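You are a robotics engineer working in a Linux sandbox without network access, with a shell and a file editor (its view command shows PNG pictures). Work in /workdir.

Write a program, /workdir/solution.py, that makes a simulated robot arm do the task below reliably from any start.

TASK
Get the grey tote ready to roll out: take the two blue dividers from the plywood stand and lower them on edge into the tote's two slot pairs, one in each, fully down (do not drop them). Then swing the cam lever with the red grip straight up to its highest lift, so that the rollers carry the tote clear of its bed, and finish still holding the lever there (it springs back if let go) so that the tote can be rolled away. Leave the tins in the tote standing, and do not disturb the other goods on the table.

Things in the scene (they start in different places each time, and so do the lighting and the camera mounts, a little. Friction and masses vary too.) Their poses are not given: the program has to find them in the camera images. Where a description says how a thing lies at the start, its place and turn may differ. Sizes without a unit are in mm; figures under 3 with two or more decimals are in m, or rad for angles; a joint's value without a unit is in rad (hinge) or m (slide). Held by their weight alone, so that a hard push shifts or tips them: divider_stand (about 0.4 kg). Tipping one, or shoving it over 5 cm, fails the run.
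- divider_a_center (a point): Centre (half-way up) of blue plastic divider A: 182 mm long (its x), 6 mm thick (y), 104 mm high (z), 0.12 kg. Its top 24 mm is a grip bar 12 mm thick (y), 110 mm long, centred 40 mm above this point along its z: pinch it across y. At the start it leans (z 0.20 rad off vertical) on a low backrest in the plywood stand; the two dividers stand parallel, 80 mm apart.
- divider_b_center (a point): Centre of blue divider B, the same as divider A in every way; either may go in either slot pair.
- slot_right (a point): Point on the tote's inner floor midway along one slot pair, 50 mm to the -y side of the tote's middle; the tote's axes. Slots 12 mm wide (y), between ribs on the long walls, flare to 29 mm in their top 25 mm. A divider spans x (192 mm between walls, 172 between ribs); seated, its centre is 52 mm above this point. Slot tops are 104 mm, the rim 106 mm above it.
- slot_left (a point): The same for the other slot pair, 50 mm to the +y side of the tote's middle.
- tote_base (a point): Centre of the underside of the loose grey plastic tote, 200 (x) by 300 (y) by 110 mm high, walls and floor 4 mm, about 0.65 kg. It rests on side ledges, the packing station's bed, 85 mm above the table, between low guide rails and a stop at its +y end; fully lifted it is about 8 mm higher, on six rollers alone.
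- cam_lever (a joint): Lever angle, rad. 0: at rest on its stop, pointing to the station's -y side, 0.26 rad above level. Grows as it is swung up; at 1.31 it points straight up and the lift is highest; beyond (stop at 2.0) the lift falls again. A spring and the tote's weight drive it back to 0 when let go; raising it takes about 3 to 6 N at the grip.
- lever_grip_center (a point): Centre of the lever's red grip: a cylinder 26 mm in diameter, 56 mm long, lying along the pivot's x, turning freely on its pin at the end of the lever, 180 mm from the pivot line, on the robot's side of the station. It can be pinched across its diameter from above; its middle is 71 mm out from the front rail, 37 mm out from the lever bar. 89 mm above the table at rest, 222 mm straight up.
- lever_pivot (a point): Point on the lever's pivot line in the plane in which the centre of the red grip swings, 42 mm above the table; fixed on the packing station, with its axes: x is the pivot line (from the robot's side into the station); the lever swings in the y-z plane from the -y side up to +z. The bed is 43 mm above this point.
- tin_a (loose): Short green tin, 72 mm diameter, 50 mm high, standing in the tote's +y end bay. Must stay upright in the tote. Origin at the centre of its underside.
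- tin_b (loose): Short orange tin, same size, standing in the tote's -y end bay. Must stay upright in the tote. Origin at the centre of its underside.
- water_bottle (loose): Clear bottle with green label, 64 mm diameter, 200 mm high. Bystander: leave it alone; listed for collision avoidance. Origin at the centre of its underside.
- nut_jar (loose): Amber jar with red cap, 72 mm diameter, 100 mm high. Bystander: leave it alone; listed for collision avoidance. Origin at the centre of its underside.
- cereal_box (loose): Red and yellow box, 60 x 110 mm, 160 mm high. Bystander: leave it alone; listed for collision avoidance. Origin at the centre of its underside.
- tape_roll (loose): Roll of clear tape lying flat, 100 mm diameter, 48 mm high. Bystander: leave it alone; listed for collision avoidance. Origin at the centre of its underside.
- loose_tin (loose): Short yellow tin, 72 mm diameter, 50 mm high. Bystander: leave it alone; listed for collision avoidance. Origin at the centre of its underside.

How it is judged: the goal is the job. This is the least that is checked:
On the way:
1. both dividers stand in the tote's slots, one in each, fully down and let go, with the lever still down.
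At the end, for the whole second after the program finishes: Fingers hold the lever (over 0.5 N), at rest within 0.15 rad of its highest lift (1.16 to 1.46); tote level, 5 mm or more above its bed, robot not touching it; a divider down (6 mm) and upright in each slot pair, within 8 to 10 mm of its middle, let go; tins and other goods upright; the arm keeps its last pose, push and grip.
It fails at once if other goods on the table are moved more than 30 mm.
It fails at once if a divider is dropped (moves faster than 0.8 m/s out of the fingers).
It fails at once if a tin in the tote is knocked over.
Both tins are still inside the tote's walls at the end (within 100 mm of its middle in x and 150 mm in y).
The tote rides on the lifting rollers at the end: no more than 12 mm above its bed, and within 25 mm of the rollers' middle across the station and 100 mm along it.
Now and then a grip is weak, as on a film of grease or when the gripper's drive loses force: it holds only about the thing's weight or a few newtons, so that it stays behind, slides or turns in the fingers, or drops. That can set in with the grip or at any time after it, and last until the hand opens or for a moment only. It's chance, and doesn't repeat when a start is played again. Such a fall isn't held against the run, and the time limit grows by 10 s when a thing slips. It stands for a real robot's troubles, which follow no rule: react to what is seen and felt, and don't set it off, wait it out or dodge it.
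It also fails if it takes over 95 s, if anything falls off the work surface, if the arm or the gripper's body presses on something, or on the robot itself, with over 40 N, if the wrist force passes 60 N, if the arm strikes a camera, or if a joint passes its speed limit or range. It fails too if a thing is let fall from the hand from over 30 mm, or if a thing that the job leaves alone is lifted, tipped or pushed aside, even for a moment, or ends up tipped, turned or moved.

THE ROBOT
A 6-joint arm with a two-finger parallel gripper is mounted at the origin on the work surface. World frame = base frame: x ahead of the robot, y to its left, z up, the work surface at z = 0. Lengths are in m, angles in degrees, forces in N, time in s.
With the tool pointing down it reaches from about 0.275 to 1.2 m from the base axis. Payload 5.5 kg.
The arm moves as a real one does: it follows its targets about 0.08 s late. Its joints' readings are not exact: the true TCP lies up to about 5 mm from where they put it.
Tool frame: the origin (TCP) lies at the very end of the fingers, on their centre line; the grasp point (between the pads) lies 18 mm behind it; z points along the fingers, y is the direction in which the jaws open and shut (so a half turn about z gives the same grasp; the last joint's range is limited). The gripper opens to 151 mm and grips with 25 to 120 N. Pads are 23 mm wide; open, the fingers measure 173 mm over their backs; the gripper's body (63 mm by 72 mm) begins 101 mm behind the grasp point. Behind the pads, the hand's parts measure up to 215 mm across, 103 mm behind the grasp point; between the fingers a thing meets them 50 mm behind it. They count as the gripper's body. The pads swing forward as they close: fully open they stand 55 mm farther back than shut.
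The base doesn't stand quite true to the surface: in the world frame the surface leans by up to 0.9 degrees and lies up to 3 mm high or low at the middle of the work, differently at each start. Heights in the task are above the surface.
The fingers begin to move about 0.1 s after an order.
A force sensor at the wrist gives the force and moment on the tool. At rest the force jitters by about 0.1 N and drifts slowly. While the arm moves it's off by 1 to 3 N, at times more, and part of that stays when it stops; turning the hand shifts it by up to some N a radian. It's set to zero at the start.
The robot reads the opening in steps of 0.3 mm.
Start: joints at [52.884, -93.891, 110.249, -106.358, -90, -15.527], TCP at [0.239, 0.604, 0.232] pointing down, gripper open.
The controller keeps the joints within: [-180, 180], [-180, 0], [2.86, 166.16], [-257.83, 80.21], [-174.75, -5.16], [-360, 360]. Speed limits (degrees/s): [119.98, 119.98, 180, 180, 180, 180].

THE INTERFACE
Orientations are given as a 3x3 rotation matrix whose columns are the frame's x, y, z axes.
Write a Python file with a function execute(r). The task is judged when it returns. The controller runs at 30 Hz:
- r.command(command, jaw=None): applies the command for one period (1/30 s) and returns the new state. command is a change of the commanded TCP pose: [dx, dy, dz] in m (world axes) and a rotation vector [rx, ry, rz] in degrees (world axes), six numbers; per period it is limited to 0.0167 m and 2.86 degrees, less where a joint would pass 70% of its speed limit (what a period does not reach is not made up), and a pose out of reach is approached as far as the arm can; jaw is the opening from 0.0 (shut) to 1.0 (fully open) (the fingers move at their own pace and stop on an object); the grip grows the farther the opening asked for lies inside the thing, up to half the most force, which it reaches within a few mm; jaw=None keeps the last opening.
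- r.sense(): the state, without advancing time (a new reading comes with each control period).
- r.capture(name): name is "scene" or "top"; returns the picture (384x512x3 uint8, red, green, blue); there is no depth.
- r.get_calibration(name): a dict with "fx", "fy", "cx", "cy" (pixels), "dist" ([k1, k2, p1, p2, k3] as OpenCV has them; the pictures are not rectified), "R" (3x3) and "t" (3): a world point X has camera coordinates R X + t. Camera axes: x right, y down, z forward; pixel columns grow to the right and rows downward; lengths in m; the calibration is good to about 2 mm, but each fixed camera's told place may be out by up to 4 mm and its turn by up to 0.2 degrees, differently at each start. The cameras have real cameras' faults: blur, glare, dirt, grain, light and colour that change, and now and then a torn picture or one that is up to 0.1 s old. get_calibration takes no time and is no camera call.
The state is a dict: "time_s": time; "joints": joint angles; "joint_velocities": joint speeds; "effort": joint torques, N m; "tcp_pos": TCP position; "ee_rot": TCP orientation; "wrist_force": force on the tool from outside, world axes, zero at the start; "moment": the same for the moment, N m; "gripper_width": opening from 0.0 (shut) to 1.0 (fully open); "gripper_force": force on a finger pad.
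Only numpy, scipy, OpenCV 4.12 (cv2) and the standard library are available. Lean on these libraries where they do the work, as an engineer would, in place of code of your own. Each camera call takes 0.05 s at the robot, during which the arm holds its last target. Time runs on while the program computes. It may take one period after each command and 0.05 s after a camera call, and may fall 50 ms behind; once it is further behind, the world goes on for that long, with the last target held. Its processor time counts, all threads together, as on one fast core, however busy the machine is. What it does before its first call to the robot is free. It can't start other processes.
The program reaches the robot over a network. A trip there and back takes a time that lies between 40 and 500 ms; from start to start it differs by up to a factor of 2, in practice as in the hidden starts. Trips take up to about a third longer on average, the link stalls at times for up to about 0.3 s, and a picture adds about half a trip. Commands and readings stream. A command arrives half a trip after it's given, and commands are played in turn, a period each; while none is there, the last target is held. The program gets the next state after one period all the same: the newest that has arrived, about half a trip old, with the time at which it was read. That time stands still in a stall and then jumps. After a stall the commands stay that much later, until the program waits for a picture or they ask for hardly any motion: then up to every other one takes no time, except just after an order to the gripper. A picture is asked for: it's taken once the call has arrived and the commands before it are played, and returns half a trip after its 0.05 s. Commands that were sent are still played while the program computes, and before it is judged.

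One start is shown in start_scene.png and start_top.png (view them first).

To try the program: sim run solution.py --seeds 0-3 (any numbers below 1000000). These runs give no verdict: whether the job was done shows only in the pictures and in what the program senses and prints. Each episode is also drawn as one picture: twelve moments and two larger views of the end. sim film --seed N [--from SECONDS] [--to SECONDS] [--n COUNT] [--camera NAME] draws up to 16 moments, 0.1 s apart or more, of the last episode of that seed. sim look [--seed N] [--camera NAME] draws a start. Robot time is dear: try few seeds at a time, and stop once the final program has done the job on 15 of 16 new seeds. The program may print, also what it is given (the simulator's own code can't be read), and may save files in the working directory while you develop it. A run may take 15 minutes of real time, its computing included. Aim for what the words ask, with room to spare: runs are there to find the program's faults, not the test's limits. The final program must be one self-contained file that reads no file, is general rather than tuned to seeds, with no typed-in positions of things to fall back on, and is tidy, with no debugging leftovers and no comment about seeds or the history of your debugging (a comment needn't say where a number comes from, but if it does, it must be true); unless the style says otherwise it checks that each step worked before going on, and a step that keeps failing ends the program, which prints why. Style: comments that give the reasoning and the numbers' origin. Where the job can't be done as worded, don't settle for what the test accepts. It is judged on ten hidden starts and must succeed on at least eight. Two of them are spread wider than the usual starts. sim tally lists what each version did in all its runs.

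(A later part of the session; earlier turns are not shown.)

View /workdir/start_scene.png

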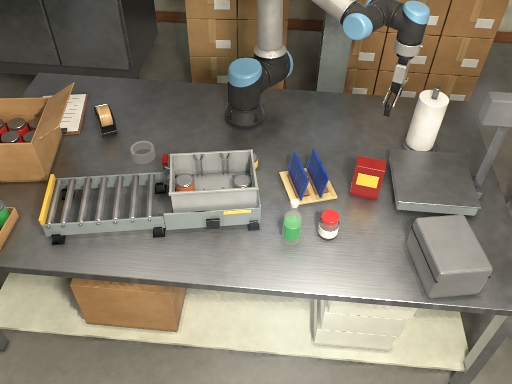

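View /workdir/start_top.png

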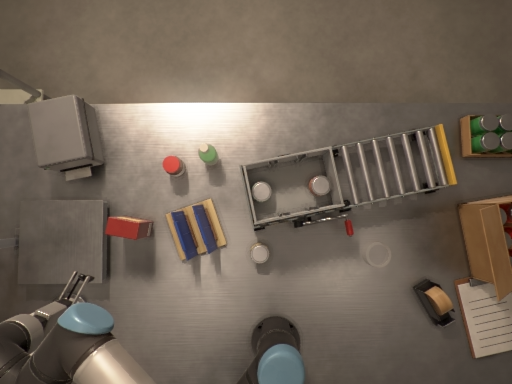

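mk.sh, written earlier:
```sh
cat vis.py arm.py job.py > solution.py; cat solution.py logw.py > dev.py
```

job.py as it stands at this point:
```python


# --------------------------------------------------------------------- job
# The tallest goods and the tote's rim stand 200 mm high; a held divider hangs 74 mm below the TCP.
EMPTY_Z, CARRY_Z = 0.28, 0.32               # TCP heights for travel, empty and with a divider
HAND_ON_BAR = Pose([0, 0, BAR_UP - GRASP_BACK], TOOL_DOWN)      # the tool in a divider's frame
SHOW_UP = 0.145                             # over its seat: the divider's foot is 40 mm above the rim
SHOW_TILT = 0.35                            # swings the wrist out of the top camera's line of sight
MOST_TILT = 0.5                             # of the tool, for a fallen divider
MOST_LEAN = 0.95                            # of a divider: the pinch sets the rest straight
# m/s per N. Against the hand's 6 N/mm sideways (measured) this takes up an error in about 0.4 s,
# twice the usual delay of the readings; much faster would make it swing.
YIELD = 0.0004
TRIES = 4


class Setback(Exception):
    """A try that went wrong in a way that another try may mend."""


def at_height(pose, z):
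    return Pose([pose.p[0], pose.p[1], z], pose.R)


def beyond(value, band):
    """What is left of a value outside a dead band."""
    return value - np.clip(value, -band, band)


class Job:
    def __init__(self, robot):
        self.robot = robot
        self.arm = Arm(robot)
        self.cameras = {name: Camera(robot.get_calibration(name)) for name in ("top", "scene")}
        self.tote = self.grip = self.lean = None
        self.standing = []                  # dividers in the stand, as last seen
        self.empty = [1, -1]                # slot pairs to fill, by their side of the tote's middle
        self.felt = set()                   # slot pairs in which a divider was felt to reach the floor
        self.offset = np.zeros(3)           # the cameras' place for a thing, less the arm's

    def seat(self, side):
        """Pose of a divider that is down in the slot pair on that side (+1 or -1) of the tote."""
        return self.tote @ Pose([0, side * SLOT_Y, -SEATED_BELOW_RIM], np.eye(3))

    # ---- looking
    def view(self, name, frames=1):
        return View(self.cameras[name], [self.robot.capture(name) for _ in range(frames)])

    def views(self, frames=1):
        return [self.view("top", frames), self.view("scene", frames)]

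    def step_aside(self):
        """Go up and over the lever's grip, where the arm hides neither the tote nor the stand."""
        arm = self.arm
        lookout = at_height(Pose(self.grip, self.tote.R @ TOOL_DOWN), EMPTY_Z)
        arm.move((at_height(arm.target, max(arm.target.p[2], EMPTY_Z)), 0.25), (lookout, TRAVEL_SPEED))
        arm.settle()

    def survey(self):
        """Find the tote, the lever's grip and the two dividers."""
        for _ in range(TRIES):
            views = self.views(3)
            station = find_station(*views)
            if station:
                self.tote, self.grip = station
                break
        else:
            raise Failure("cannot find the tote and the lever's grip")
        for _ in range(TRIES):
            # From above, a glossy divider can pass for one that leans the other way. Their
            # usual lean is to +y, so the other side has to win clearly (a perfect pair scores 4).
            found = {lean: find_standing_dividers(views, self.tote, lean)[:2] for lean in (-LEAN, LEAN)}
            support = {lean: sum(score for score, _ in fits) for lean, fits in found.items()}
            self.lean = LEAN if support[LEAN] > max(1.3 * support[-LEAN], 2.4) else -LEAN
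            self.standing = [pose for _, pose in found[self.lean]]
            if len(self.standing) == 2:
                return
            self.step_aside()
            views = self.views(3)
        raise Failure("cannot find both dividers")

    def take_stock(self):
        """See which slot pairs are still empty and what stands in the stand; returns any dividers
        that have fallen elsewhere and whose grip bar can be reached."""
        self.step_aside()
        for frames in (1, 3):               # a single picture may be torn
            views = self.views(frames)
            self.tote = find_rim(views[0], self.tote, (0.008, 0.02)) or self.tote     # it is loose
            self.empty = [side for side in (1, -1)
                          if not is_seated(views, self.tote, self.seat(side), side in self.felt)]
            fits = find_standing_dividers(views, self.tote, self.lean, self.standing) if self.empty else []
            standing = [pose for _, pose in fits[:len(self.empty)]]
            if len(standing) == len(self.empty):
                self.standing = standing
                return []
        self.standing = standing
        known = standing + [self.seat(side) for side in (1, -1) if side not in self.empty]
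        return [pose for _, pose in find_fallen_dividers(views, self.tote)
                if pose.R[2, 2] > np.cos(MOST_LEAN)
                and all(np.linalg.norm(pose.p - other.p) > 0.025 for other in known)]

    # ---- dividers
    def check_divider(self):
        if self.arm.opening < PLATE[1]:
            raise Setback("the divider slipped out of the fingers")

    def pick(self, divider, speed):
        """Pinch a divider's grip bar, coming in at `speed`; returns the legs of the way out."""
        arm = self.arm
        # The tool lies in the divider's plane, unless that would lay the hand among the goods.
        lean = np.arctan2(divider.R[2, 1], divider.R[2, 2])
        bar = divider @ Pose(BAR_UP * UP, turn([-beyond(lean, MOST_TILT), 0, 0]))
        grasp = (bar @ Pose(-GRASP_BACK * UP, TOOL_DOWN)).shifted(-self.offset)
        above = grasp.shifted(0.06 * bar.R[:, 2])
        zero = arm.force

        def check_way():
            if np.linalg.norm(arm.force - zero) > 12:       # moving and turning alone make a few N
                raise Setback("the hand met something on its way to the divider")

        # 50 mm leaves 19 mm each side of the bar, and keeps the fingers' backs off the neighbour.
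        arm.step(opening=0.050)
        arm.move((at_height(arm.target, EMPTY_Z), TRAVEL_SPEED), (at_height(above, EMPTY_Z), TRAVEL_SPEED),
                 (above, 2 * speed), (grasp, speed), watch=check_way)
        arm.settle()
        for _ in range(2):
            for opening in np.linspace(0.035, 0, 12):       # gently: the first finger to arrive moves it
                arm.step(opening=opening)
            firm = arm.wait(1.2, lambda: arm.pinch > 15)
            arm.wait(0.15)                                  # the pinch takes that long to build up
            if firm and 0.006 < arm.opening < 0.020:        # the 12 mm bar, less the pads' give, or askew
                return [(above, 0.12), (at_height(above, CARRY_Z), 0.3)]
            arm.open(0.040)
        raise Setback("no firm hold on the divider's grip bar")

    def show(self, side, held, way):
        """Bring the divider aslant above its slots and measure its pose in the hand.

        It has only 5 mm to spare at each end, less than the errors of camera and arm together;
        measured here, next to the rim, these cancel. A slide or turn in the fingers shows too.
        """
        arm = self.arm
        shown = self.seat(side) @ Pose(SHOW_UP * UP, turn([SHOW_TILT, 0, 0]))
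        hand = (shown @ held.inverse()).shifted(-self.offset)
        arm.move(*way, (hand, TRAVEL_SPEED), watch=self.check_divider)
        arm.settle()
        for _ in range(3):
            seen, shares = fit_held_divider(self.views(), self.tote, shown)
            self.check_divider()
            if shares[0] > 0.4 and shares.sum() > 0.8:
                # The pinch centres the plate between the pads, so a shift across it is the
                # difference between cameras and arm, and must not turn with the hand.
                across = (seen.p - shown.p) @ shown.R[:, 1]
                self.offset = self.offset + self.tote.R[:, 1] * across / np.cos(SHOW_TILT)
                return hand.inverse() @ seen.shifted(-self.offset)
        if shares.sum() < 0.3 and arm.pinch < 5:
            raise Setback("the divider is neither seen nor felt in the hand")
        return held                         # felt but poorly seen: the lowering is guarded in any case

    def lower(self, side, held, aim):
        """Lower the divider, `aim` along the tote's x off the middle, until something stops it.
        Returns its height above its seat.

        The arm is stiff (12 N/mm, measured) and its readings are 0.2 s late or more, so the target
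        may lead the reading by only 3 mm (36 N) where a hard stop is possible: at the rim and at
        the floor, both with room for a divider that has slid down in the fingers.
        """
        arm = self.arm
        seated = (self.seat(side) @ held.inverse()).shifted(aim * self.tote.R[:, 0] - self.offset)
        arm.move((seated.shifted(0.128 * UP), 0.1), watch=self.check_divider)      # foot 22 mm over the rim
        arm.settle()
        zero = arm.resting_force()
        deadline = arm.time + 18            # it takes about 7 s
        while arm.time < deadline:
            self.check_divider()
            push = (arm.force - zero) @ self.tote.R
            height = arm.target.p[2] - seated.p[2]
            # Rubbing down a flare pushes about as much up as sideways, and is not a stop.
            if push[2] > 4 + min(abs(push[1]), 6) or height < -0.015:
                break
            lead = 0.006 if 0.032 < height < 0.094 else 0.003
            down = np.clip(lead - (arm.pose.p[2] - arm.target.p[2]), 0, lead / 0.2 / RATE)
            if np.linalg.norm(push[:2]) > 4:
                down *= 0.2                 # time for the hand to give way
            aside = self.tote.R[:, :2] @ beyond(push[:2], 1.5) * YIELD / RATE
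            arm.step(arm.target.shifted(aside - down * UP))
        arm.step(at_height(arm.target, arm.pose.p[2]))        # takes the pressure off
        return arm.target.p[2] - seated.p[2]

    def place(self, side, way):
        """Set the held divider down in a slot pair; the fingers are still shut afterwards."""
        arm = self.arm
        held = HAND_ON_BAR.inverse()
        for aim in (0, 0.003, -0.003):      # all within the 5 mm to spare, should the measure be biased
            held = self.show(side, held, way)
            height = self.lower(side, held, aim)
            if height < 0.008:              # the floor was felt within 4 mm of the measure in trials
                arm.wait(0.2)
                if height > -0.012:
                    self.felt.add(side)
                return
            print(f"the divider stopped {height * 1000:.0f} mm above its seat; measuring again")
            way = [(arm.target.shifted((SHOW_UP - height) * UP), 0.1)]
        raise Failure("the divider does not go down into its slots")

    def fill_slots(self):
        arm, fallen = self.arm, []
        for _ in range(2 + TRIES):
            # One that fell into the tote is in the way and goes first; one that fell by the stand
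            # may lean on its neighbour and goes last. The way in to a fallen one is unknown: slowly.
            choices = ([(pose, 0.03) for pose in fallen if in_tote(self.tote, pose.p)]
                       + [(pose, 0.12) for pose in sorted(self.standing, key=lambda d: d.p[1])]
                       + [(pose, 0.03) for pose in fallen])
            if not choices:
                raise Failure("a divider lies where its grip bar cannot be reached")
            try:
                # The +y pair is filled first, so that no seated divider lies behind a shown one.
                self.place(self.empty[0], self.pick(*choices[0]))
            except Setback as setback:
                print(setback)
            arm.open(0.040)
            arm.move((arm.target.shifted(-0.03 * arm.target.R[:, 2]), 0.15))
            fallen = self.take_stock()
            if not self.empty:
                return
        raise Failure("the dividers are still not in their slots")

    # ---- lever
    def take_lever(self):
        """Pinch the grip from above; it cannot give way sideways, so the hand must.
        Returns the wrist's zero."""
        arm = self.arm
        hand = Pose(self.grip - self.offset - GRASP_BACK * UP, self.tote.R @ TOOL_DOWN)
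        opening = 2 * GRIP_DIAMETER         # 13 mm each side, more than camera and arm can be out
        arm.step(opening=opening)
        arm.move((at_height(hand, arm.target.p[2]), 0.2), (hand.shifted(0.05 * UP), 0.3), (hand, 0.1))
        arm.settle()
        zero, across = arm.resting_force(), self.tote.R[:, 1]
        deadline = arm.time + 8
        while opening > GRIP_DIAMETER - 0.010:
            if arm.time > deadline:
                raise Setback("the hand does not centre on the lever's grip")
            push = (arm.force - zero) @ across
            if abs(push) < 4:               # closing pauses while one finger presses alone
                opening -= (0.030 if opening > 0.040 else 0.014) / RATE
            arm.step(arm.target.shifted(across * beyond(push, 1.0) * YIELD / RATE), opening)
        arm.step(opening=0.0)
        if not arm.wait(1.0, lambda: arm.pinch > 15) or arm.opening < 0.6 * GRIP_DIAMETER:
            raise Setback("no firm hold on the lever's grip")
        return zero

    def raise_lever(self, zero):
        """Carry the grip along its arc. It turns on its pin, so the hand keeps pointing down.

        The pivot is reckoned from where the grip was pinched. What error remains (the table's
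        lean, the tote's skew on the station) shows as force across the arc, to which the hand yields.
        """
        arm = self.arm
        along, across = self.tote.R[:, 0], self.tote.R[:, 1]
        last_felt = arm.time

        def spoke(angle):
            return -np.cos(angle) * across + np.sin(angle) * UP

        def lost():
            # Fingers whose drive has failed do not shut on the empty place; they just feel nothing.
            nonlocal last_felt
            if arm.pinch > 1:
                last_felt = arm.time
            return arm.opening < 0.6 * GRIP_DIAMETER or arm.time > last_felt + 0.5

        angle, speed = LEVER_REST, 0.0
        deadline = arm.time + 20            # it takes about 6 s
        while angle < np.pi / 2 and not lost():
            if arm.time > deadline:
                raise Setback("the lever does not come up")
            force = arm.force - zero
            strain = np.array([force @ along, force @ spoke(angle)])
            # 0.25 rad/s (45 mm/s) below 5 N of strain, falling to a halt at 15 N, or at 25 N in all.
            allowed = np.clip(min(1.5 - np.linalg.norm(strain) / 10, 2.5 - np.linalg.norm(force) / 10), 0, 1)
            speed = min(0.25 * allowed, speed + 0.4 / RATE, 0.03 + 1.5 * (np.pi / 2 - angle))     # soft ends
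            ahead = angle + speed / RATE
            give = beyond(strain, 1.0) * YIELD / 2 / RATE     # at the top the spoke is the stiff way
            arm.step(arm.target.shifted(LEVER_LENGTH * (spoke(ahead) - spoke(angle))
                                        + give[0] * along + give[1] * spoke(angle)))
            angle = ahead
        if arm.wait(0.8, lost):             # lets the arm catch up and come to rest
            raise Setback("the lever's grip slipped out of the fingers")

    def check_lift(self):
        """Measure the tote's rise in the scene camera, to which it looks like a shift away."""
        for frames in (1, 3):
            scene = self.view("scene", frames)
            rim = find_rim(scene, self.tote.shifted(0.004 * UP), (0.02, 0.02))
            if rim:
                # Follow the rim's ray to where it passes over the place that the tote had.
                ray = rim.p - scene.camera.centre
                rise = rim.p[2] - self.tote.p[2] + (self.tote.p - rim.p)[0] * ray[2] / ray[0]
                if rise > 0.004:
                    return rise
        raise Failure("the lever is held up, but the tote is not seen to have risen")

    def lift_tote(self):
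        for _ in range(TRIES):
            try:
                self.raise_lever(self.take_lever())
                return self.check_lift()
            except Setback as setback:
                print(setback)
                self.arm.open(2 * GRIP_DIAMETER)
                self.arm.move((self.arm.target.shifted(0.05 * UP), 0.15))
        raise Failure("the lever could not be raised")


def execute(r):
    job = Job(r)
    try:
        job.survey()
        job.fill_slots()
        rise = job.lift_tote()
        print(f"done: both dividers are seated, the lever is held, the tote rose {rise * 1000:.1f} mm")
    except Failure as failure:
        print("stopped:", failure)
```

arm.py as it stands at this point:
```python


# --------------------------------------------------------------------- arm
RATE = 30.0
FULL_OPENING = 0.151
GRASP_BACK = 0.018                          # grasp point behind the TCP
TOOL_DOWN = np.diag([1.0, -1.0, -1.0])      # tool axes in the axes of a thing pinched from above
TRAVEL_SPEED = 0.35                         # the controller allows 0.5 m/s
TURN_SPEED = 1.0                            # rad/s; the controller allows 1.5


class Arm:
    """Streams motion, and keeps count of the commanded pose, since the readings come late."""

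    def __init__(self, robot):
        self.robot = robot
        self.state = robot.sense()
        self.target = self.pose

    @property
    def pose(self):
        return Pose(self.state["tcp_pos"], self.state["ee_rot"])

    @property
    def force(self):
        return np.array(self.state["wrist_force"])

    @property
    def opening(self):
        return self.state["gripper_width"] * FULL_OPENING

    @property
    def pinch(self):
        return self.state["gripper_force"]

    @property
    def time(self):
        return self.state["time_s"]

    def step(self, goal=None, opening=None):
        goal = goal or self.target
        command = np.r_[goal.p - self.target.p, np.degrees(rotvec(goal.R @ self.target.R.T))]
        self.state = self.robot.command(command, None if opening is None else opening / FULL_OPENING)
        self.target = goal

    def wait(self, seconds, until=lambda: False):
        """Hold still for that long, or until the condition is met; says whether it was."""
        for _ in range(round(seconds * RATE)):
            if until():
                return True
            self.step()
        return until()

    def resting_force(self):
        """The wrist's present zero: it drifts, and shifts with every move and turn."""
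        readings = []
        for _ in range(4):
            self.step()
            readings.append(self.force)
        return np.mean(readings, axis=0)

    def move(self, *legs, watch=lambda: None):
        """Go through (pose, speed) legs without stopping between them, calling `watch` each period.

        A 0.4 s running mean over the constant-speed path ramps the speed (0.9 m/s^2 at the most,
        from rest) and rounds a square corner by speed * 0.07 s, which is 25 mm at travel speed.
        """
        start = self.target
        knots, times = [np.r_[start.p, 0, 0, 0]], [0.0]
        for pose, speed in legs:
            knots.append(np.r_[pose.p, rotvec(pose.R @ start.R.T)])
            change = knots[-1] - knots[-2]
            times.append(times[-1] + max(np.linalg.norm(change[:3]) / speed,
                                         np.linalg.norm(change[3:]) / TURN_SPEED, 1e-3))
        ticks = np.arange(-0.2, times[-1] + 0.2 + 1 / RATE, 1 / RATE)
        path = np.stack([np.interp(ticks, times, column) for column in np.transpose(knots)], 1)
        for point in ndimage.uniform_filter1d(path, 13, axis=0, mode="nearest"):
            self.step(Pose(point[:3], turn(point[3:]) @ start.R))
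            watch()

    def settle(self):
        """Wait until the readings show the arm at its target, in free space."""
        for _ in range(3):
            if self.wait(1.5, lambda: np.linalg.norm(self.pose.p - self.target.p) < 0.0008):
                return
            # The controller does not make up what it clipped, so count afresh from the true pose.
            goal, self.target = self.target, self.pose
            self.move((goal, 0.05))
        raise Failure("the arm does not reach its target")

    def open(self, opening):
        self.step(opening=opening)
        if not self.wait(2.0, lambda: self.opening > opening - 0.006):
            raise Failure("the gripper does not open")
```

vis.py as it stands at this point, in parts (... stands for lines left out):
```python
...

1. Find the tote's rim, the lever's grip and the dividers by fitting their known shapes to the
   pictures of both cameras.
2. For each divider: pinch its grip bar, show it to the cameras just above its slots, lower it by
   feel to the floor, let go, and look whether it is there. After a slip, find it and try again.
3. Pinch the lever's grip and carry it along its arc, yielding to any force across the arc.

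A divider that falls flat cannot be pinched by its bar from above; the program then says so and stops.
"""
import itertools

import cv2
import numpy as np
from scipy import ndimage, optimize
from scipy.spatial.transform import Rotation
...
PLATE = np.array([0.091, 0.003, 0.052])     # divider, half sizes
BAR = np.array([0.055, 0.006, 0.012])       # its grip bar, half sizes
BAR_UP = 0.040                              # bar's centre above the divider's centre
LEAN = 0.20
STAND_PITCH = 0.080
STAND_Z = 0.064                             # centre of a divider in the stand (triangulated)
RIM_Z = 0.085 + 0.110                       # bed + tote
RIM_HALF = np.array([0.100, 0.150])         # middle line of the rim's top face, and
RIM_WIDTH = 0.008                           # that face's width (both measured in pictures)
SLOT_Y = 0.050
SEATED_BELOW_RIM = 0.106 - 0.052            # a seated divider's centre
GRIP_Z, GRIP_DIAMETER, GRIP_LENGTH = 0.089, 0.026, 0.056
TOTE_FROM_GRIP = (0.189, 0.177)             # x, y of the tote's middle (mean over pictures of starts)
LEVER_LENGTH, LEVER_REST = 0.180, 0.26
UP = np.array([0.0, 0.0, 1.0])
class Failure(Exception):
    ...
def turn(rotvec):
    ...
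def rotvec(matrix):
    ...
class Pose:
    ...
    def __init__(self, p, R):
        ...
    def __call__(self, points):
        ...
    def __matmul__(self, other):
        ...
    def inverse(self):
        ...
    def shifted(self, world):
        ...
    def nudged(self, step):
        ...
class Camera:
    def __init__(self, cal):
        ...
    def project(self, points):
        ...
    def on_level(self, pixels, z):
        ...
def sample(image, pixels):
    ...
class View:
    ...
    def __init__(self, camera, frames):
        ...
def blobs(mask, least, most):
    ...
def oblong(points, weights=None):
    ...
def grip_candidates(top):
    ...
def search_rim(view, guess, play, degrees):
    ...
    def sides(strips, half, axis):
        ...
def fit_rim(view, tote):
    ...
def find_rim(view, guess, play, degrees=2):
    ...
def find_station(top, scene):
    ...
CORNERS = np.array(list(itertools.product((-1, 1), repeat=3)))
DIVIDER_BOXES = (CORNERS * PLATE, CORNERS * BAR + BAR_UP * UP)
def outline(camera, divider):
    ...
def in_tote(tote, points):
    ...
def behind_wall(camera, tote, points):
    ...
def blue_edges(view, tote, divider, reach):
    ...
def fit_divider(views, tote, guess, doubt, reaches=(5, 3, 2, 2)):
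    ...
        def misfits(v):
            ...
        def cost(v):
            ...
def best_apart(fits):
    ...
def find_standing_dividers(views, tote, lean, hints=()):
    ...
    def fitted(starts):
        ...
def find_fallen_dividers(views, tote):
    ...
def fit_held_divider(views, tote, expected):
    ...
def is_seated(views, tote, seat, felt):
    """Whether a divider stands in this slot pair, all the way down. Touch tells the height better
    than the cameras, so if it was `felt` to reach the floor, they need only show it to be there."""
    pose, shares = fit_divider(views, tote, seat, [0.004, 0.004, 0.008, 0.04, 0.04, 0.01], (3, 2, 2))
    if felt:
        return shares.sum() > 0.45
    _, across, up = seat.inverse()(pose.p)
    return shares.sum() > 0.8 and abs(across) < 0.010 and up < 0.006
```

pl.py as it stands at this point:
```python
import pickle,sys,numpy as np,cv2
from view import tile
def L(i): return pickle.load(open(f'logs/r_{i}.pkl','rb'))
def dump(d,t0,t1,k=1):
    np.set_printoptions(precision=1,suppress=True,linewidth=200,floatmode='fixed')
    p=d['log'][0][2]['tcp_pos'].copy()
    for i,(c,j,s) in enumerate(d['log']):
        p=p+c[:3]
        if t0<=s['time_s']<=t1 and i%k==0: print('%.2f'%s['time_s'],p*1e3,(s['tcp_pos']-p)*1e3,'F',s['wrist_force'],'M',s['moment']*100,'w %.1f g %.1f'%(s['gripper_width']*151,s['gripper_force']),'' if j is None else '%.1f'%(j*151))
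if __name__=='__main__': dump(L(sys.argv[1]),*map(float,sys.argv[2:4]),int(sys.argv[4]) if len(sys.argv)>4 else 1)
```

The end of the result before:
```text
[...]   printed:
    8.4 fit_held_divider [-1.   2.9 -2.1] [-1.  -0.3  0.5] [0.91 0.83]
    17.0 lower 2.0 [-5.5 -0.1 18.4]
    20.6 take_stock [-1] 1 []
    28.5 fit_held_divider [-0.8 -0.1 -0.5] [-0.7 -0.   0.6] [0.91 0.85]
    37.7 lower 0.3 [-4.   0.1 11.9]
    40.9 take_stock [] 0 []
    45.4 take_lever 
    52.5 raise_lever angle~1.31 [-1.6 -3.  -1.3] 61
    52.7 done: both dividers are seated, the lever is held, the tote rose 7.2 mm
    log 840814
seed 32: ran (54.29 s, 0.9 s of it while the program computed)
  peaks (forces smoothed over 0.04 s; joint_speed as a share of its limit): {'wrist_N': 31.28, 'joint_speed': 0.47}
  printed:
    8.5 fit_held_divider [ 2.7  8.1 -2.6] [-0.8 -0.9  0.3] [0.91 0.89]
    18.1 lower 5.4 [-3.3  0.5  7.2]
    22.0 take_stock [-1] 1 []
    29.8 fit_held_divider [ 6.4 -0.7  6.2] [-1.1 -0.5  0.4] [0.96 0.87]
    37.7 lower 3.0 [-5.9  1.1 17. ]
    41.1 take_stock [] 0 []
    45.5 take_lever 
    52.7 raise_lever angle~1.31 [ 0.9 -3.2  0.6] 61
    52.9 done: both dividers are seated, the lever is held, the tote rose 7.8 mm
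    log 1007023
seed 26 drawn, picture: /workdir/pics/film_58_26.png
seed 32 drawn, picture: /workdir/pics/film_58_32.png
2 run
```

```bash
cd /workdir; python3 pl.py 813706 18 22.2 3 | cut -c1-125; python3 pl.py 813706 56 57.4 2 | cut -c1-125;  python3 pl.py 813706 65.6 66.8 2 | cut -c1-125; sim film --seed 39 --from 18 --to 23 --n 8 --camera scene
```

```text
18.07 [ 654.9 -139.8  201.3] [-0.2 -1.6  4.8] F [ 0.1 -0.0  0.0] M [-98.7  16.1  -1.2] w 50.1 g 0.0 
18.17 [ 655.0 -138.9  198.5] [-0.2 -1.6  4.8] F [-0.1 -0.2  0.4] M [-98.1  16.4  -1.4] w 50.1 g 0.0 
18.27 [ 655.2 -137.9  195.6] [-0.2 -1.5  4.6] F [-0.2 -0.2  0.4] M [-98.8  16.1  -0.3] w 50.1 g 0.0 
18.38 [ 655.3 -137.0  192.8] [-0.2 -1.5  4.6] F [ 0.0 -0.1 -0.1] M [-98.7  16.7  -1.6] w 50.1 g 0.0 
18.48 [ 655.4 -136.0  189.9] [-0.2 -1.5  4.6] F [-0.1  0.2  0.0] M [-98.6  16.6  -1.1] w 50.1 g 0.0 
18.57 [ 655.6 -135.1  187.1] [-0.2 -1.5  4.6] F [ 0.0 -0.3  0.2] M [-98.8  16.3  -0.8] w 50.1 g 0.0 
18.68 [ 655.7 -134.1  184.2] [-0.2 -1.5  4.6] F [0.3 0.0 0.1] M [-98.5  15.5  -1.1] w 50.1 g 0.0 
18.77 [ 655.8 -133.2  181.4] [-0.2 -1.6  4.8] F [ 0.0 -0.0 -0.2] M [-98.3  16.0  -0.8] w 50.1 g 0.0 
18.87 [ 656.0 -132.2  178.6] [-0.2 -1.6  4.8] F [0.1 0.1 0.0] M [-97.9  16.5  -1.2] w 50.1 g 0.0 
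18.97 [ 656.1 -131.3  175.7] [-0.2 -1.6  4.8] F [-0.1  0.2  0.0] M [-98.5  16.1  -0.8] w 50.1 g 0.0 
19.06 [ 656.3 -130.4  172.9] [-0.2 -1.7  5.1] F [ 0.5 -0.4  0.1] M [-98.4  16.3  -1.3] w 50.1 g 0.0 
19.18 [ 656.4 -129.4  170.0] [-0.2 -1.5  4.6] F [ 0.1 -0.2 -0.3] M [-98.3  16.0  -0.5] w 50.1 g 0.0 
19.27 [ 656.5 -128.5  167.2] [-0.2 -1.6  4.8] F [-0.0  0.2  0.0] M [-98.1  16.0  -0.8] w 50.1 g 0.0 
19.38 [ 656.7 -127.5  164.4] [-0.2 -1.5  4.5] F [-0.1  0.1  0.5] M [-98.3  15.6  -1.0] w 50.1 g 0.0 
19.48 [ 656.8 -126.8  162.1] [-0.2 -1.3  4.0] F [-0.2 -0.0  0.3] M [-98.5  15.6  -1.2] w 50.1 g 0.0 
19.57 [ 656.9 -126.2  160.5] [-0.2 -1.0  3.0] F [-0.2  0.1  0.1] M [-97.7  16.4  -0.3] w 50.1 g 0.0 
19.67 [ 656.9 -125.9  159.5] [-0.1 -0.7  2.1] F [ 0.5 -0.1  0.2] M [-98.6  15.8  -1.8] w 50.1 g 0.0 
19.77 [ 656.9 -125.8  159.2] [-0.1 -0.3  0.9] F [ 0.3 -0.2  0.1] M [-97.7  16.7  -0.5] w 50.1 g 0.0 
19.87 [ 656.9 -125.8  159.2] [-0.0 -0.0  0.2] F [ 0.3 -0.2 -0.1] M [-97.8  16.4  -1.3] w 50.1 g 0.0 31.8
19.98 [ 656.9 -125.8  159.2] [-0.0  0.0 -0.0] F [ 0.2 -0.1 -0.0] M [-98.0  16.5  -0.2] w 50.1 g 0.0 22.3
20.07 [ 656.9 -125.8  159.2] [-0.0  0.0 -0.0] F [ 0.0 -0.2 -0.0] M [-98.4  16.6  -1.8] w 41.0 g 0.0 12.7
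20.17 [ 656.9 -125.8  159.2] [ 0.0 -0.0  0.0] F [ 0.0 -0.6  0.0] M [-108.9   21.6   -0.3] w 24.9 g 0.1 3.2
20.27 [ 656.9 -125.8  159.2] [-0.0 -0.0 -0.0] F [ 0.1 -0.3 -0.0] M [-99.5  16.7  -1.3] w 12.4 g 0.0 
20.38 [ 656.9 -125.8  159.2] [0.2 0.1 0.2] F [-1.8 -0.3 10.9] M [20.7 67.1 31.0] w 3.9 g 41.2 
20.47 [ 656.9 -125.8  159.2] [ 0.3 -0.1  0.4] F [-1.2 -0.0  6.0] M [-10.0  45.2  18.2] w 3.1 g 56.9 
20.57 [ 656.9 -125.8  159.2] [ 0.3 -0.1  0.4] F [-1.3 -0.2  5.9] M [-10.4  45.6  17.4] w 3.1 g 56.9 
20.68 [ 656.9 -125.8  159.2] [ 0.3 -0.1  0.4] F [-1.2 -0.1  6.0] M [-9.8 44.9 17.3] w 3.1 g 56.9 
20.77 [ 656.9 -125.8  159.2] [ 0.1 -0.0  0.2] F [-0.1  0.1  0.3] M [-93.6  19.5   0.0] w 12.2 g 0.0 
20.88 [ 656.9 -125.8  159.2] [-0.0 -0.0  0.0] F [-0.0 -0.3 -0.0] M [-106.2   15.6   -1.5] w 29.3 g 0.2 
20.98 [ 656.9 -125.8  159.2] [-0.0 -0.0 -0.0] F [-0.0 -0.2  0.1] M [-103.3   16.0   -1.3] w 39.9 g 0.1 35.0
21.07 [ 656.9 -125.8  159.2] [-0.0 -0.0 -0.0] F [-0.1 -0.2  0.1] M [-103.1   16.3   -0.6] w 39.9 g 0.1 25.5
21.17 [ 656.9 -125.8  159.2] [-0.0 -0.0 -0.0] F [-0.0 -0.4  0.2] M [-107.9   18.0   -0.5] w 36.3 g 0.1 15.9
21.27 [ 656.9 -125.8  159.2] [ 0.0 -0.0  0.0] F [-0.1 -1.0  0.0] M [-116.2   18.9   -0.6] w 25.2 g 0.0 6.4
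21.38 [ 656.9 -125.8  159.2] [ 0.0 -0.0  0.0] F [ 0.0 -0.1  0.3] M [-108.4   16.2   -1.8] w 15.6 g 0.3 
21.47 [ 656.9 -125.8  159.2] [ 0.0 -0.0  0.0] F [-0.0  0.4  0.2] M [-89.3  15.4  -0.7] w 7.0 g 0.0 
21.57 [ 656.9 -125.8  159.2] [ 0.2 -0.2  0.4] F [-1.3 -1.1  5.3] M [-66.3  59.3  17.0] w 3.1 g 58.5 
21.66 [ 656.9 -125.8  159.2] [ 0.2 -0.2  0.4] F [-1.3 -1.0  5.3] M [-66.1  55.6  16.1] w 3.1 g 58.5 40.0
21.77 [ 656.9 -125.8  159.2] [ 0.2 -0.2  0.4] F [-1.3 -0.9  5.1] M [-66.7  56.8  16.5] w 3.1 g 58.5 
21.87 [ 656.9 -125.8  159.2] [ 0.2 -0.1  0.3] F [ 0.2 -0.1 -0.3] M [-98.3  18.1  -0.4] w 6.7 g 0.0 
21.97 [ 656.9 -125.8  159.2] [-0.0 -0.0  0.0] F [-0.0  0.0  0.1] M [-97.1  16.1  -0.9] w 22.6 g 0.0 
22.07 [ 656.9 -125.8  159.2] [-0.0 -0.0 -0.0] F [-0.2  0.1  0.3] M [-93.0  15.6  -0.5] w 38.6 g 0.0 40.0
22.17 [ 656.9 -126.2  160.3] [ 0.0  0.4 -1.1] F [-0.1 -0.3  0.0] M [-102.7   15.8   -1.3] w 39.9 g 0.1 
56.02 [ 668.7 -137.0  186.3] [-0.1 -2.4  4.5] F [ 0.1 -0.2 -0.1] M [-151.0    7.4   -1.4] w 50.1 g 0.0 
56.08 [ 668.8 -136.1  184.5] [-0.1 -2.6  4.7] F [ 0.4 -0.2  0.1] M [-150.8    7.1   -0.9] w 50.1 g 0.0 
56.16 [ 668.8 -135.1  182.8] [-0.1 -2.4  4.5] F [0.5 0.1 0.3] M [-150.3    6.9   -1.1] w 50.1 g 0.0 
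56.21 [ 668.8 -134.2  181.0] [-0.1 -2.7  4.9] F [ 0.4  0.2 -0.0] M [-150.4    7.0   -0.9] w 50.1 g 0.0 
56.29 [ 668.9 -133.2  179.3] [-0.1 -2.4  4.5] F [0.3 0.2 0.3] M [-150.3    7.1   -1.8] w 50.1 g 0.0 
56.35 [ 668.9 -132.2  177.5] [-0.1 -2.6  4.7] F [0.2 0.1 0.3] M [-150.3    7.5   -0.9] w 50.1 g 0.0 
56.42 [ 668.9 -131.3  175.8] [-0.1 -2.4  4.5] F [ 0.0 -0.1  0.2] M [-150.4    6.2   -2.5] w 50.1 g 0.0 
56.49 [ 669.0 -130.3  174.0] [-0.1 -2.4  4.5] F [ 0.1 -0.3  0.2] M [-150.6    6.9   -1.3] w 50.1 g 0.0 
56.56 [ 669.0 -129.4  172.3] [-0.1 -2.4  4.5] F [-0.3  0.0 -0.1] M [-150.4    8.1   -0.7] w 50.1 g 0.0 
56.62 [ 669.1 -128.4  170.5] [-0.1 -2.6  4.7] F [0.2 0.3 0.3] M [-151.0    8.0   -1.6] w 50.1 g 0.0 
56.68 [ 669.1 -127.4  168.8] [-0.1 -2.6  4.7] F [-0.1 -0.4  0.8] M [-150.0    7.7   -1.6] w 50.1 g 0.3 
56.76 [ 669.1 -126.5  167.0] [-0.0 -2.6  4.5] F [-0.9 -5.7  7.1] M [-246.2   31.2    6.8] w 50.1 g 4.8 
56.82 [ 669.1 -126.0  166.1] [ 0.4 -2.7  4.4] F [-3.1 -7.2 15.3] M [-149.1  100.6   41.7] w 50.1 g 7.8 40.0
56.89 [ 669.1 -126.2  166.5] [ 0.9 -2.0  2.9] F [-6.0 -9.7 28.7] M [-24.9 186.5  83.8] w 50.1 g 13.3 
56.95 [ 669.1 -127.1  168.1] [ 1.4 -0.7  0.6] F [ -7.3 -10.4  35.1] M [ 53.8 230.1 105.6] w 50.1 g 15.9 
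57.02 [ 669.0 -128.8  171.2] [ 1.6  0.8 -2.5] F [ -1.9 -14.4  22.5] M [-237.4   48.7   14.8] w 47.5 g 11.3 
57.09 [ 669.0 -131.0  175.2] [ 1.2  3.2 -6.4] F [ 2.5 -2.8  8.6] M [-105.0 -101.9  -53.4] w 40.2 g 4.4 
57.15 [ 668.9 -133.2  179.3] [ 0.7  5.0 -9.3] F [-0.5  0.3 -1.2] M [-151.5   10.4    0.5] w 39.9 g 0.0 
57.23 [ 668.8 -135.4  183.3] [  0.1   5.6 -10.2] F [-0.6  0.1 -0.5] M [-151.8    9.7   -0.8] w 39.9 g 0.0 
57.29 [ 668.7 -137.6  187.4] [  0.2   5.7 -10.3] F [ 0.0  0.1 -0.5] M [-151.4    7.3   -1.9] w 39.9 g 0.0 
57.35 [ 668.6 -139.3  190.4] [ 0.2  5.4 -9.8] F [ 0.3  0.4 -0.4] M [-151.0    8.1   -1.7] w 39.9 g 0.0 
65.65 [ 666.6 -127.7  178.2] [-0.2 -3.8  6.9] F [-0.1 -0.5 -0.1] M [-150.7    9.0   -2.2] w 50.1 g 0.0 
65.72 [ 666.7 -126.8  176.5] [-0.2 -3.8  6.9] F [-0.2 -0.2 -0.3] M [-150.5    9.7   -1.7] w 50.1 g 0.0 
65.78 [ 666.7 -125.8  174.7] [-0.2 -3.9  7.1] F [-0.1 -0.2  0.1] M [-150.3    9.7   -2.0] w 50.1 g 0.0 
65.84 [ 666.8 -124.9  172.9] [-0.2 -3.9  7.1] F [-0.2 -0.3  0.1] M [-150.3    9.6   -2.2] w 50.1 g 0.0 
65.91 [ 666.8 -123.9  171.2] [-0.2 -3.9  7.1] F [-0.1 -0.4 -0.5] M [-150.4    9.3   -1.8] w 50.1 g 0.0 
65.98 [ 666.9 -123.0  169.4] [-0.2 -3.7  6.9] F [ 0.3 -0.4 -0.1] M [-150.6    9.2   -1.2] w 50.1 g 0.0 
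66.05 [ 666.9 -122.0  167.7] [-0.2 -3.7  6.9] F [ 0.2 -0.1 -0.3] M [-150.4    9.9   -1.7] w 50.1 g 0.0 
66.12 [ 667.0 -121.0  165.9] [-0.2 -3.8  6.9] F [-0.0 -0.3 -0.3] M [-150.3    9.6   -1.3] w 50.1 g 0.0 
66.17 [ 667.0 -120.1  164.2] [-0.2 -4.0  7.3] F [ 0.0 -0.0  0.2] M [-150.1    9.0   -1.4] w 50.1 g 0.0 
66.24 [ 667.1 -119.1  162.4] [-0.1 -4.1  7.2] F [-2.3 -6.8  8.4] M [-251.3   67.4   21.7] w 50.1 g 5.4 
66.32 [ 667.1 -118.7  161.5] [ 0.4 -4.1  6.8] F [-4.4 -7.8 19.6] M [-106.1  136.8   59.1] w 50.1 g 9.6 40.0
66.37 [ 667.1 -118.8  161.9] [ 0.8 -3.5  5.7] F [-6.2 -9.3 28.2] M [-23.5 188.4  85.6] w 50.1 g 13.1 
66.45 [ 667.0 -119.8  163.6] [ 1.6 -2.0  2.9] F [ -9.3 -12.2  43.4] M [128.0 285.8 133.8] w 50.1 g 19.2 
66.52 [ 666.9 -121.4  166.6] [ 2.2  0.1 -1.0] F [-11.1 -13.6  53.5] M [234.0 337.9 164.1] w 50.1 g 23.4 
66.58 [ 666.8 -123.6  170.7] [ 2.6  2.5 -5.2] F [-11.2 -13.6  53.2] M [236.5 345.0 166.5] w 50.1 g 23.0 
66.64 [ 666.7 -125.8  174.7] [ 2.8  3.0 -9.1] F [ -8.8 -41.5  35.1] M [-1008.0   278.0    92.5] w 41.8 g 26.3 
66.71 [ 666.6 -128.0  178.8] [  2.6   4.4 -12.1] F [  1.4 -21.3  18.8] M [-583.7  -62.6  -50.2] w 40.2 g 14.3 
66.78 [ 666.5 -130.3  182.8] [  1.9   6.6 -14.0] F [ 2.6 -3.9  2.7] M [-235.6  -81.4  -47.9] w 39.9 g 2.4 
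picture: /workdir/pics/part_0_39.png
```

```bash
cd /workdir; python3 - <<'E'
s=open('job.py').read()
def rp(a,b,n=1):
    global s
    assert s.count(a)>=1,a
    s=s.replace(a,b)
rp('''            if np.linalg.norm(arm.force - zero) > 12:       # moving and turning alone make a few N''','''            if np.linalg.norm(arm.force - zero) > 10:       # moving and turning alone make a few N''')
rp("(above, 2 * speed)","(above, 0.25)")
rp("(pose, 0.03)","(pose, 0.018)")
rp('''            arm.open(0.040)
        raise Setback("no firm hold on the divider's grip bar")''','''            bare_plate = firm and 0.002 < arm.opening <= 0.006
            arm.open(0.040)
            if bare_plate:
                raise Failure("the divider has no grip bar on top: it has fallen upside down")
        raise Setback("no firm hold on the divider's grip bar")''')
rp('''        may lead the reading by only 3 mm (36 N) where a hard stop is possible: at the rim and at
        the floor, both with room for a divider that has slid down in the fingers.
''','''        may lead the reading by only 3.3 mm (40 N). This holds however late the readings come, and
        wherever the stop is: the rim, a tin, or the floor, early if the divider has slid.
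''')
rp("            lead = 0.006 if 0.032 < height < 0.094 else 0.003\n","")
rp("        deadline = arm.time + 18            # it takes about 7 s","        lead = 0.0033\n        deadline = arm.time + 22            # it takes about 9 s")
rp('''            if height < 0.008:              # the floor was felt within 4 mm of the measure in trials
                arm.wait(0.2)
                if height > -0.012:
''','''            if height < 0.015:              # deep in the slots: safe to let go and look
                arm.wait(0.2)
                if -0.012 < height < 0.008:     # the floor, within what the height is known to
''')
open('job.py','w').write(s)
s=open('arm.py').read()
rp('''        self.step(opening=opening)
        if not self.wait(2.0''','''        """Open to at least this width."""
        self.step(opening=max(opening, self.opening))
        if not self.wait(2.0''')
open('arm.py','w').write(s)
s=open('vis.py').read()
rp("shares.sum() > 0.45","shares.sum() > 0.35"); rp("return shares.sum() > 0.8 and abs","return shares.sum() > 0.7 and abs")
rp("A divider that falls flat cannot be pinched by its bar from above; the program then says so and stops.","A divider that falls flat or upside down cannot be pinched by its bar from above; the program then\nsays so and stops.")
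open('vis.py','w').write(s)
E
sh mk.sh; cat > ev.py <<'E'
import pickle,sys
for i in sys.argv[1:]:
    d=pickle.load(open(f'logs/r_{i}.pkl','rb')); jaw=1; ev=[]; on=False
    for c,j,s in d['log']:
        if j is not None: jaw=j
        if jaw>0: on=False
        elif s['gripper_force']>50: on=True
        elif on and s['gripper_force']<45: ev.append((round(float(s['time_s']),2),round(float(s['gripper_force']),1),round(float(s['gripper_width'])*151,1)))
    if ev: print('WEAK',i,ev[:5],len(ev),min(e[1] for e in ev))
E
sim run dev.py --seeds 100-107 > o.txt; grep -v "drawn\|printed" o.txt| sed 's/peaks.*: {/{/' | cut -c1-150; python3 ev.py $(awk '/ log /{print $2}' o.txt)
```

```text
seed 100: ran (60.56 s, 1.64 s of it while the program computed)
  {'wrist_N': 30.08, 'joint_speed': 0.48}
    9.5 fit_held_divider [-1.7 -1.1  2.1] [-0.3  0.2  0.1] [0.89 0.9 ]
    20.0 lower 1.4 [-3.9  1.1 13.8]
    24.0 take_stock [-1] 1 []
    31.6 fit_held_divider [ 0.5 -0.5  3. ] [-0.8 -0.3  0.4] [0.88 0.91]
    43.0 lower 2.1 [-4.5  1.6 17. ]
    46.5 take_stock [] 0 []
    51.7 take_lever 
    58.8 raise_lever angle~1.31 [ 1.3 -3.1  0.2] 61
    59.1 done: both dividers are seated, the lever is held, the tote rose 7.4 mm
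    log 800112
seed 101: ran (61.49 s, 0.96 s of it while the program computed)
  {'wrist_N': 27.86, 'joint_speed': 0.42}
    9.6 fit_held_divider [ 0.9  2.6 -0.5] [-0.8 -0.8  0.1] [0.96 0.84]
    20.6 lower 1.6 [-2.8  0.2  7. ]
    24.7 take_stock [-1] 1 []
    33.3 fit_held_divider [ 1.5 -0.3  1.8] [-1.  -0.7  0.3] [0.95 0.88]
    44.3 lower 2.2 [-2.8 -0.1  7.3]
    47.9 take_stock [] 0 []
    52.6 take_lever 
    59.7 raise_lever angle~1.31 [-1.2 -2.6 -1.5] 61
    60.0 done: both dividers are seated, the lever is held, the tote rose 7.6 mm
    log 983439
seed 102: ran (56.72 s, 1.53 s of it while the program computed)
  {'wrist_N': 30.36, 'joint_speed': 0.46}
    8.6 fit_held_divider [ 1.4  4.3 -4.5] [-0.5  0.1 -0. ] [0.96 0.79]
    18.8 lower 0.8 [-4.2  0.2 15.3]
    22.7 take_stock [-1] 1 []
    30.3 fit_held_divider [ 4.5  0.2 -8.3] [-0.3 -1.1 -0.1] [0.92 0.9 ]
    39.7 lower -0.7 [-4.4  0.9 13.9]
    43.1 take_stock [] 0 []
    48.0 take_lever 
    55.1 raise_lever angle~1.30 [ 1.9 -3.   1.6] 62
    55.3 done: both dividers are seated, the lever is held, the tote rose 7.8 mm
    log 884405
seed 103: ran (62.03 s, 1.36 s of it while the program computed)
  {'wrist_N': 26.15, 'joint_speed': 0.44}
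    9.8 fit_held_divider [ 0.9 10.  -3.3] [-0.9 -1.5  0.3] [0.88 0.74]
    21.0 lower 4.9 [-2.4 -0.4  5.6]
    25.1 take_stock [-1] 1 []
    33.8 fit_held_divider [1.  0.9 2.1] [-0.4 -1.5  0.5] [0.85 0.84]
    44.7 lower 4.1 [-2.3  0.3  4.5]
    48.3 take_stock [] 0 []
    53.2 take_lever 
    60.3 raise_lever angle~1.31 [ 1.1 -2.9  0.5] 61
    60.6 done: both dividers are seated, the lever is held, the tote rose 7.7 mm
    log 939535
seed 104: ran (56.57 s, 1.04 s of it while the program computed)
  {'wrist_N': 32.12, 'joint_speed': 0.43}
    8.6 fit_held_divider [ 0.8  3.6 -0.3] [-1.  -0.1  0.3] [0.95 0.88]
    18.0 lower 0.8 [-4.8  0.6 13.7]
    21.8 take_stock [-1] 1 []
    29.8 fit_held_divider [2.3 1.1 3.2] [-0.5  0.2  0.5] [0.92 0.93]
    39.1 lower 0.6 [-6.1  1.6 18.3]
    42.6 take_stock [] 0 []
    47.8 take_lever 
    55.0 raise_lever angle~1.30 [ 1.2 -3.   2. ] 62
    55.1 done: both dividers are seated, the lever is held, the tote rose 7.3 mm
    log 747886
seed 105: ran (68.55 s, 1.33 s of it while the program computed)
  {'wrist_N': 35.76, 'joint_speed': 0.46}
    8.5 fit_held_divider [-3.2  6.8 -4.3] [-0.8  0.3  0.3] [0.88 0.85]
    19.8 lower 2.4 [-5.4  0.2 18.2]
    23.7 take_stock [-1] 1 []
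    28.7 the divider slipped out of the fingers
    33.5 take_stock [-1] 1 []
    41.7 fit_held_divider [ 2.9 -0.2 -5.9] [-0.6 -4.   0. ] [0.91 0.91]
    52.2 lower 0.6 [ 0.2 -0.4  4.1]
    55.4 take_stock [] 0 []
    59.8 take_lever 
    66.9 raise_lever angle~1.31 [ 1.1 -3.  -0.2] 61
    67.1 done: both dividers are seated, the lever is held, the tote rose 7.7 mm
    log 1004498
seed 106: ran (62.01 s, 1.52 s of it while the program computed)
  {'wrist_N': 30.11, 'joint_speed': 0.45}
    9.8 fit_held_divider [ 2.3  0.8 -1.2] [-0.5 -1.6  0.1] [0.89 0.84]
    21.4 lower 2.4 [-1.  -0.4  4.8]
    25.3 take_stock [-1] 1 []
    33.6 fit_held_divider [1.1 0.8 1.4] [-0.5 -0.9  0.3] [0.92 0.84]
    45.0 lower 1.9 [-3.6  1.4 15.5]
    48.4 take_stock [] 0 []
    53.0 take_lever 
    60.3 raise_lever angle~1.30 [-1.1 -3.1  1.1] 62
    60.6 done: both dividers are seated, the lever is held, the tote rose 7.6 mm
    log 1095111
seed 107: ran (65.62 s, 1.67 s of it while the program computed)
  {'wrist_N': 29.92, 'joint_speed': 0.48}
    9.1 fit_held_divider [ 2.  -2.4 -4. ] [-0.1 -0.   0.4] [0.89 0.85]
    18.2 lower -2.1 [-4.5  0.6 16.8]
    21.9 take_stock [-1] 1 []
    26.8 the divider slipped out of the fingers
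    31.5 take_stock [-1] 1 []
    39.9 fit_held_divider [-0.2 -1.8 -3.4] [-0.7  0.1  0.2] [0.94 0.85]
    49.3 lower -2.4 [-5.8  0.9 18.5]
    52.6 take_stock [] 0 []
    56.8 take_lever 
    64.0 raise_lever angle~1.31 [ 0.8 -2.8  0.3] 61
    64.2 done: both dividers are seated, the lever is held, the tote rose 6.6 mm
    log 719151
8 run
WEAK 884405 [(29.7, 18.0, 10.9), (29.73, 16.2, 11.2), (29.77, 11.8, 11.4), (29.8, 34.4, 9.3)] 4 11.8
WEAK 1004498 [(28.16, 14.8, 11.4), (28.18, 6.6, 11.7), (28.22, 3.7, 11.9), (28.25, 3.4, 11.9), (28.29, 3.1, 11.9)] 442 0.0
WEAK 719151 [(26.21, 30.0, 10.6), (26.24, 8.5, 11.7), (26.27, 6.8, 11.7), (26.31, 5.9, 11.7), (26.34, 5.6, 11.7)] 18 0.0
```

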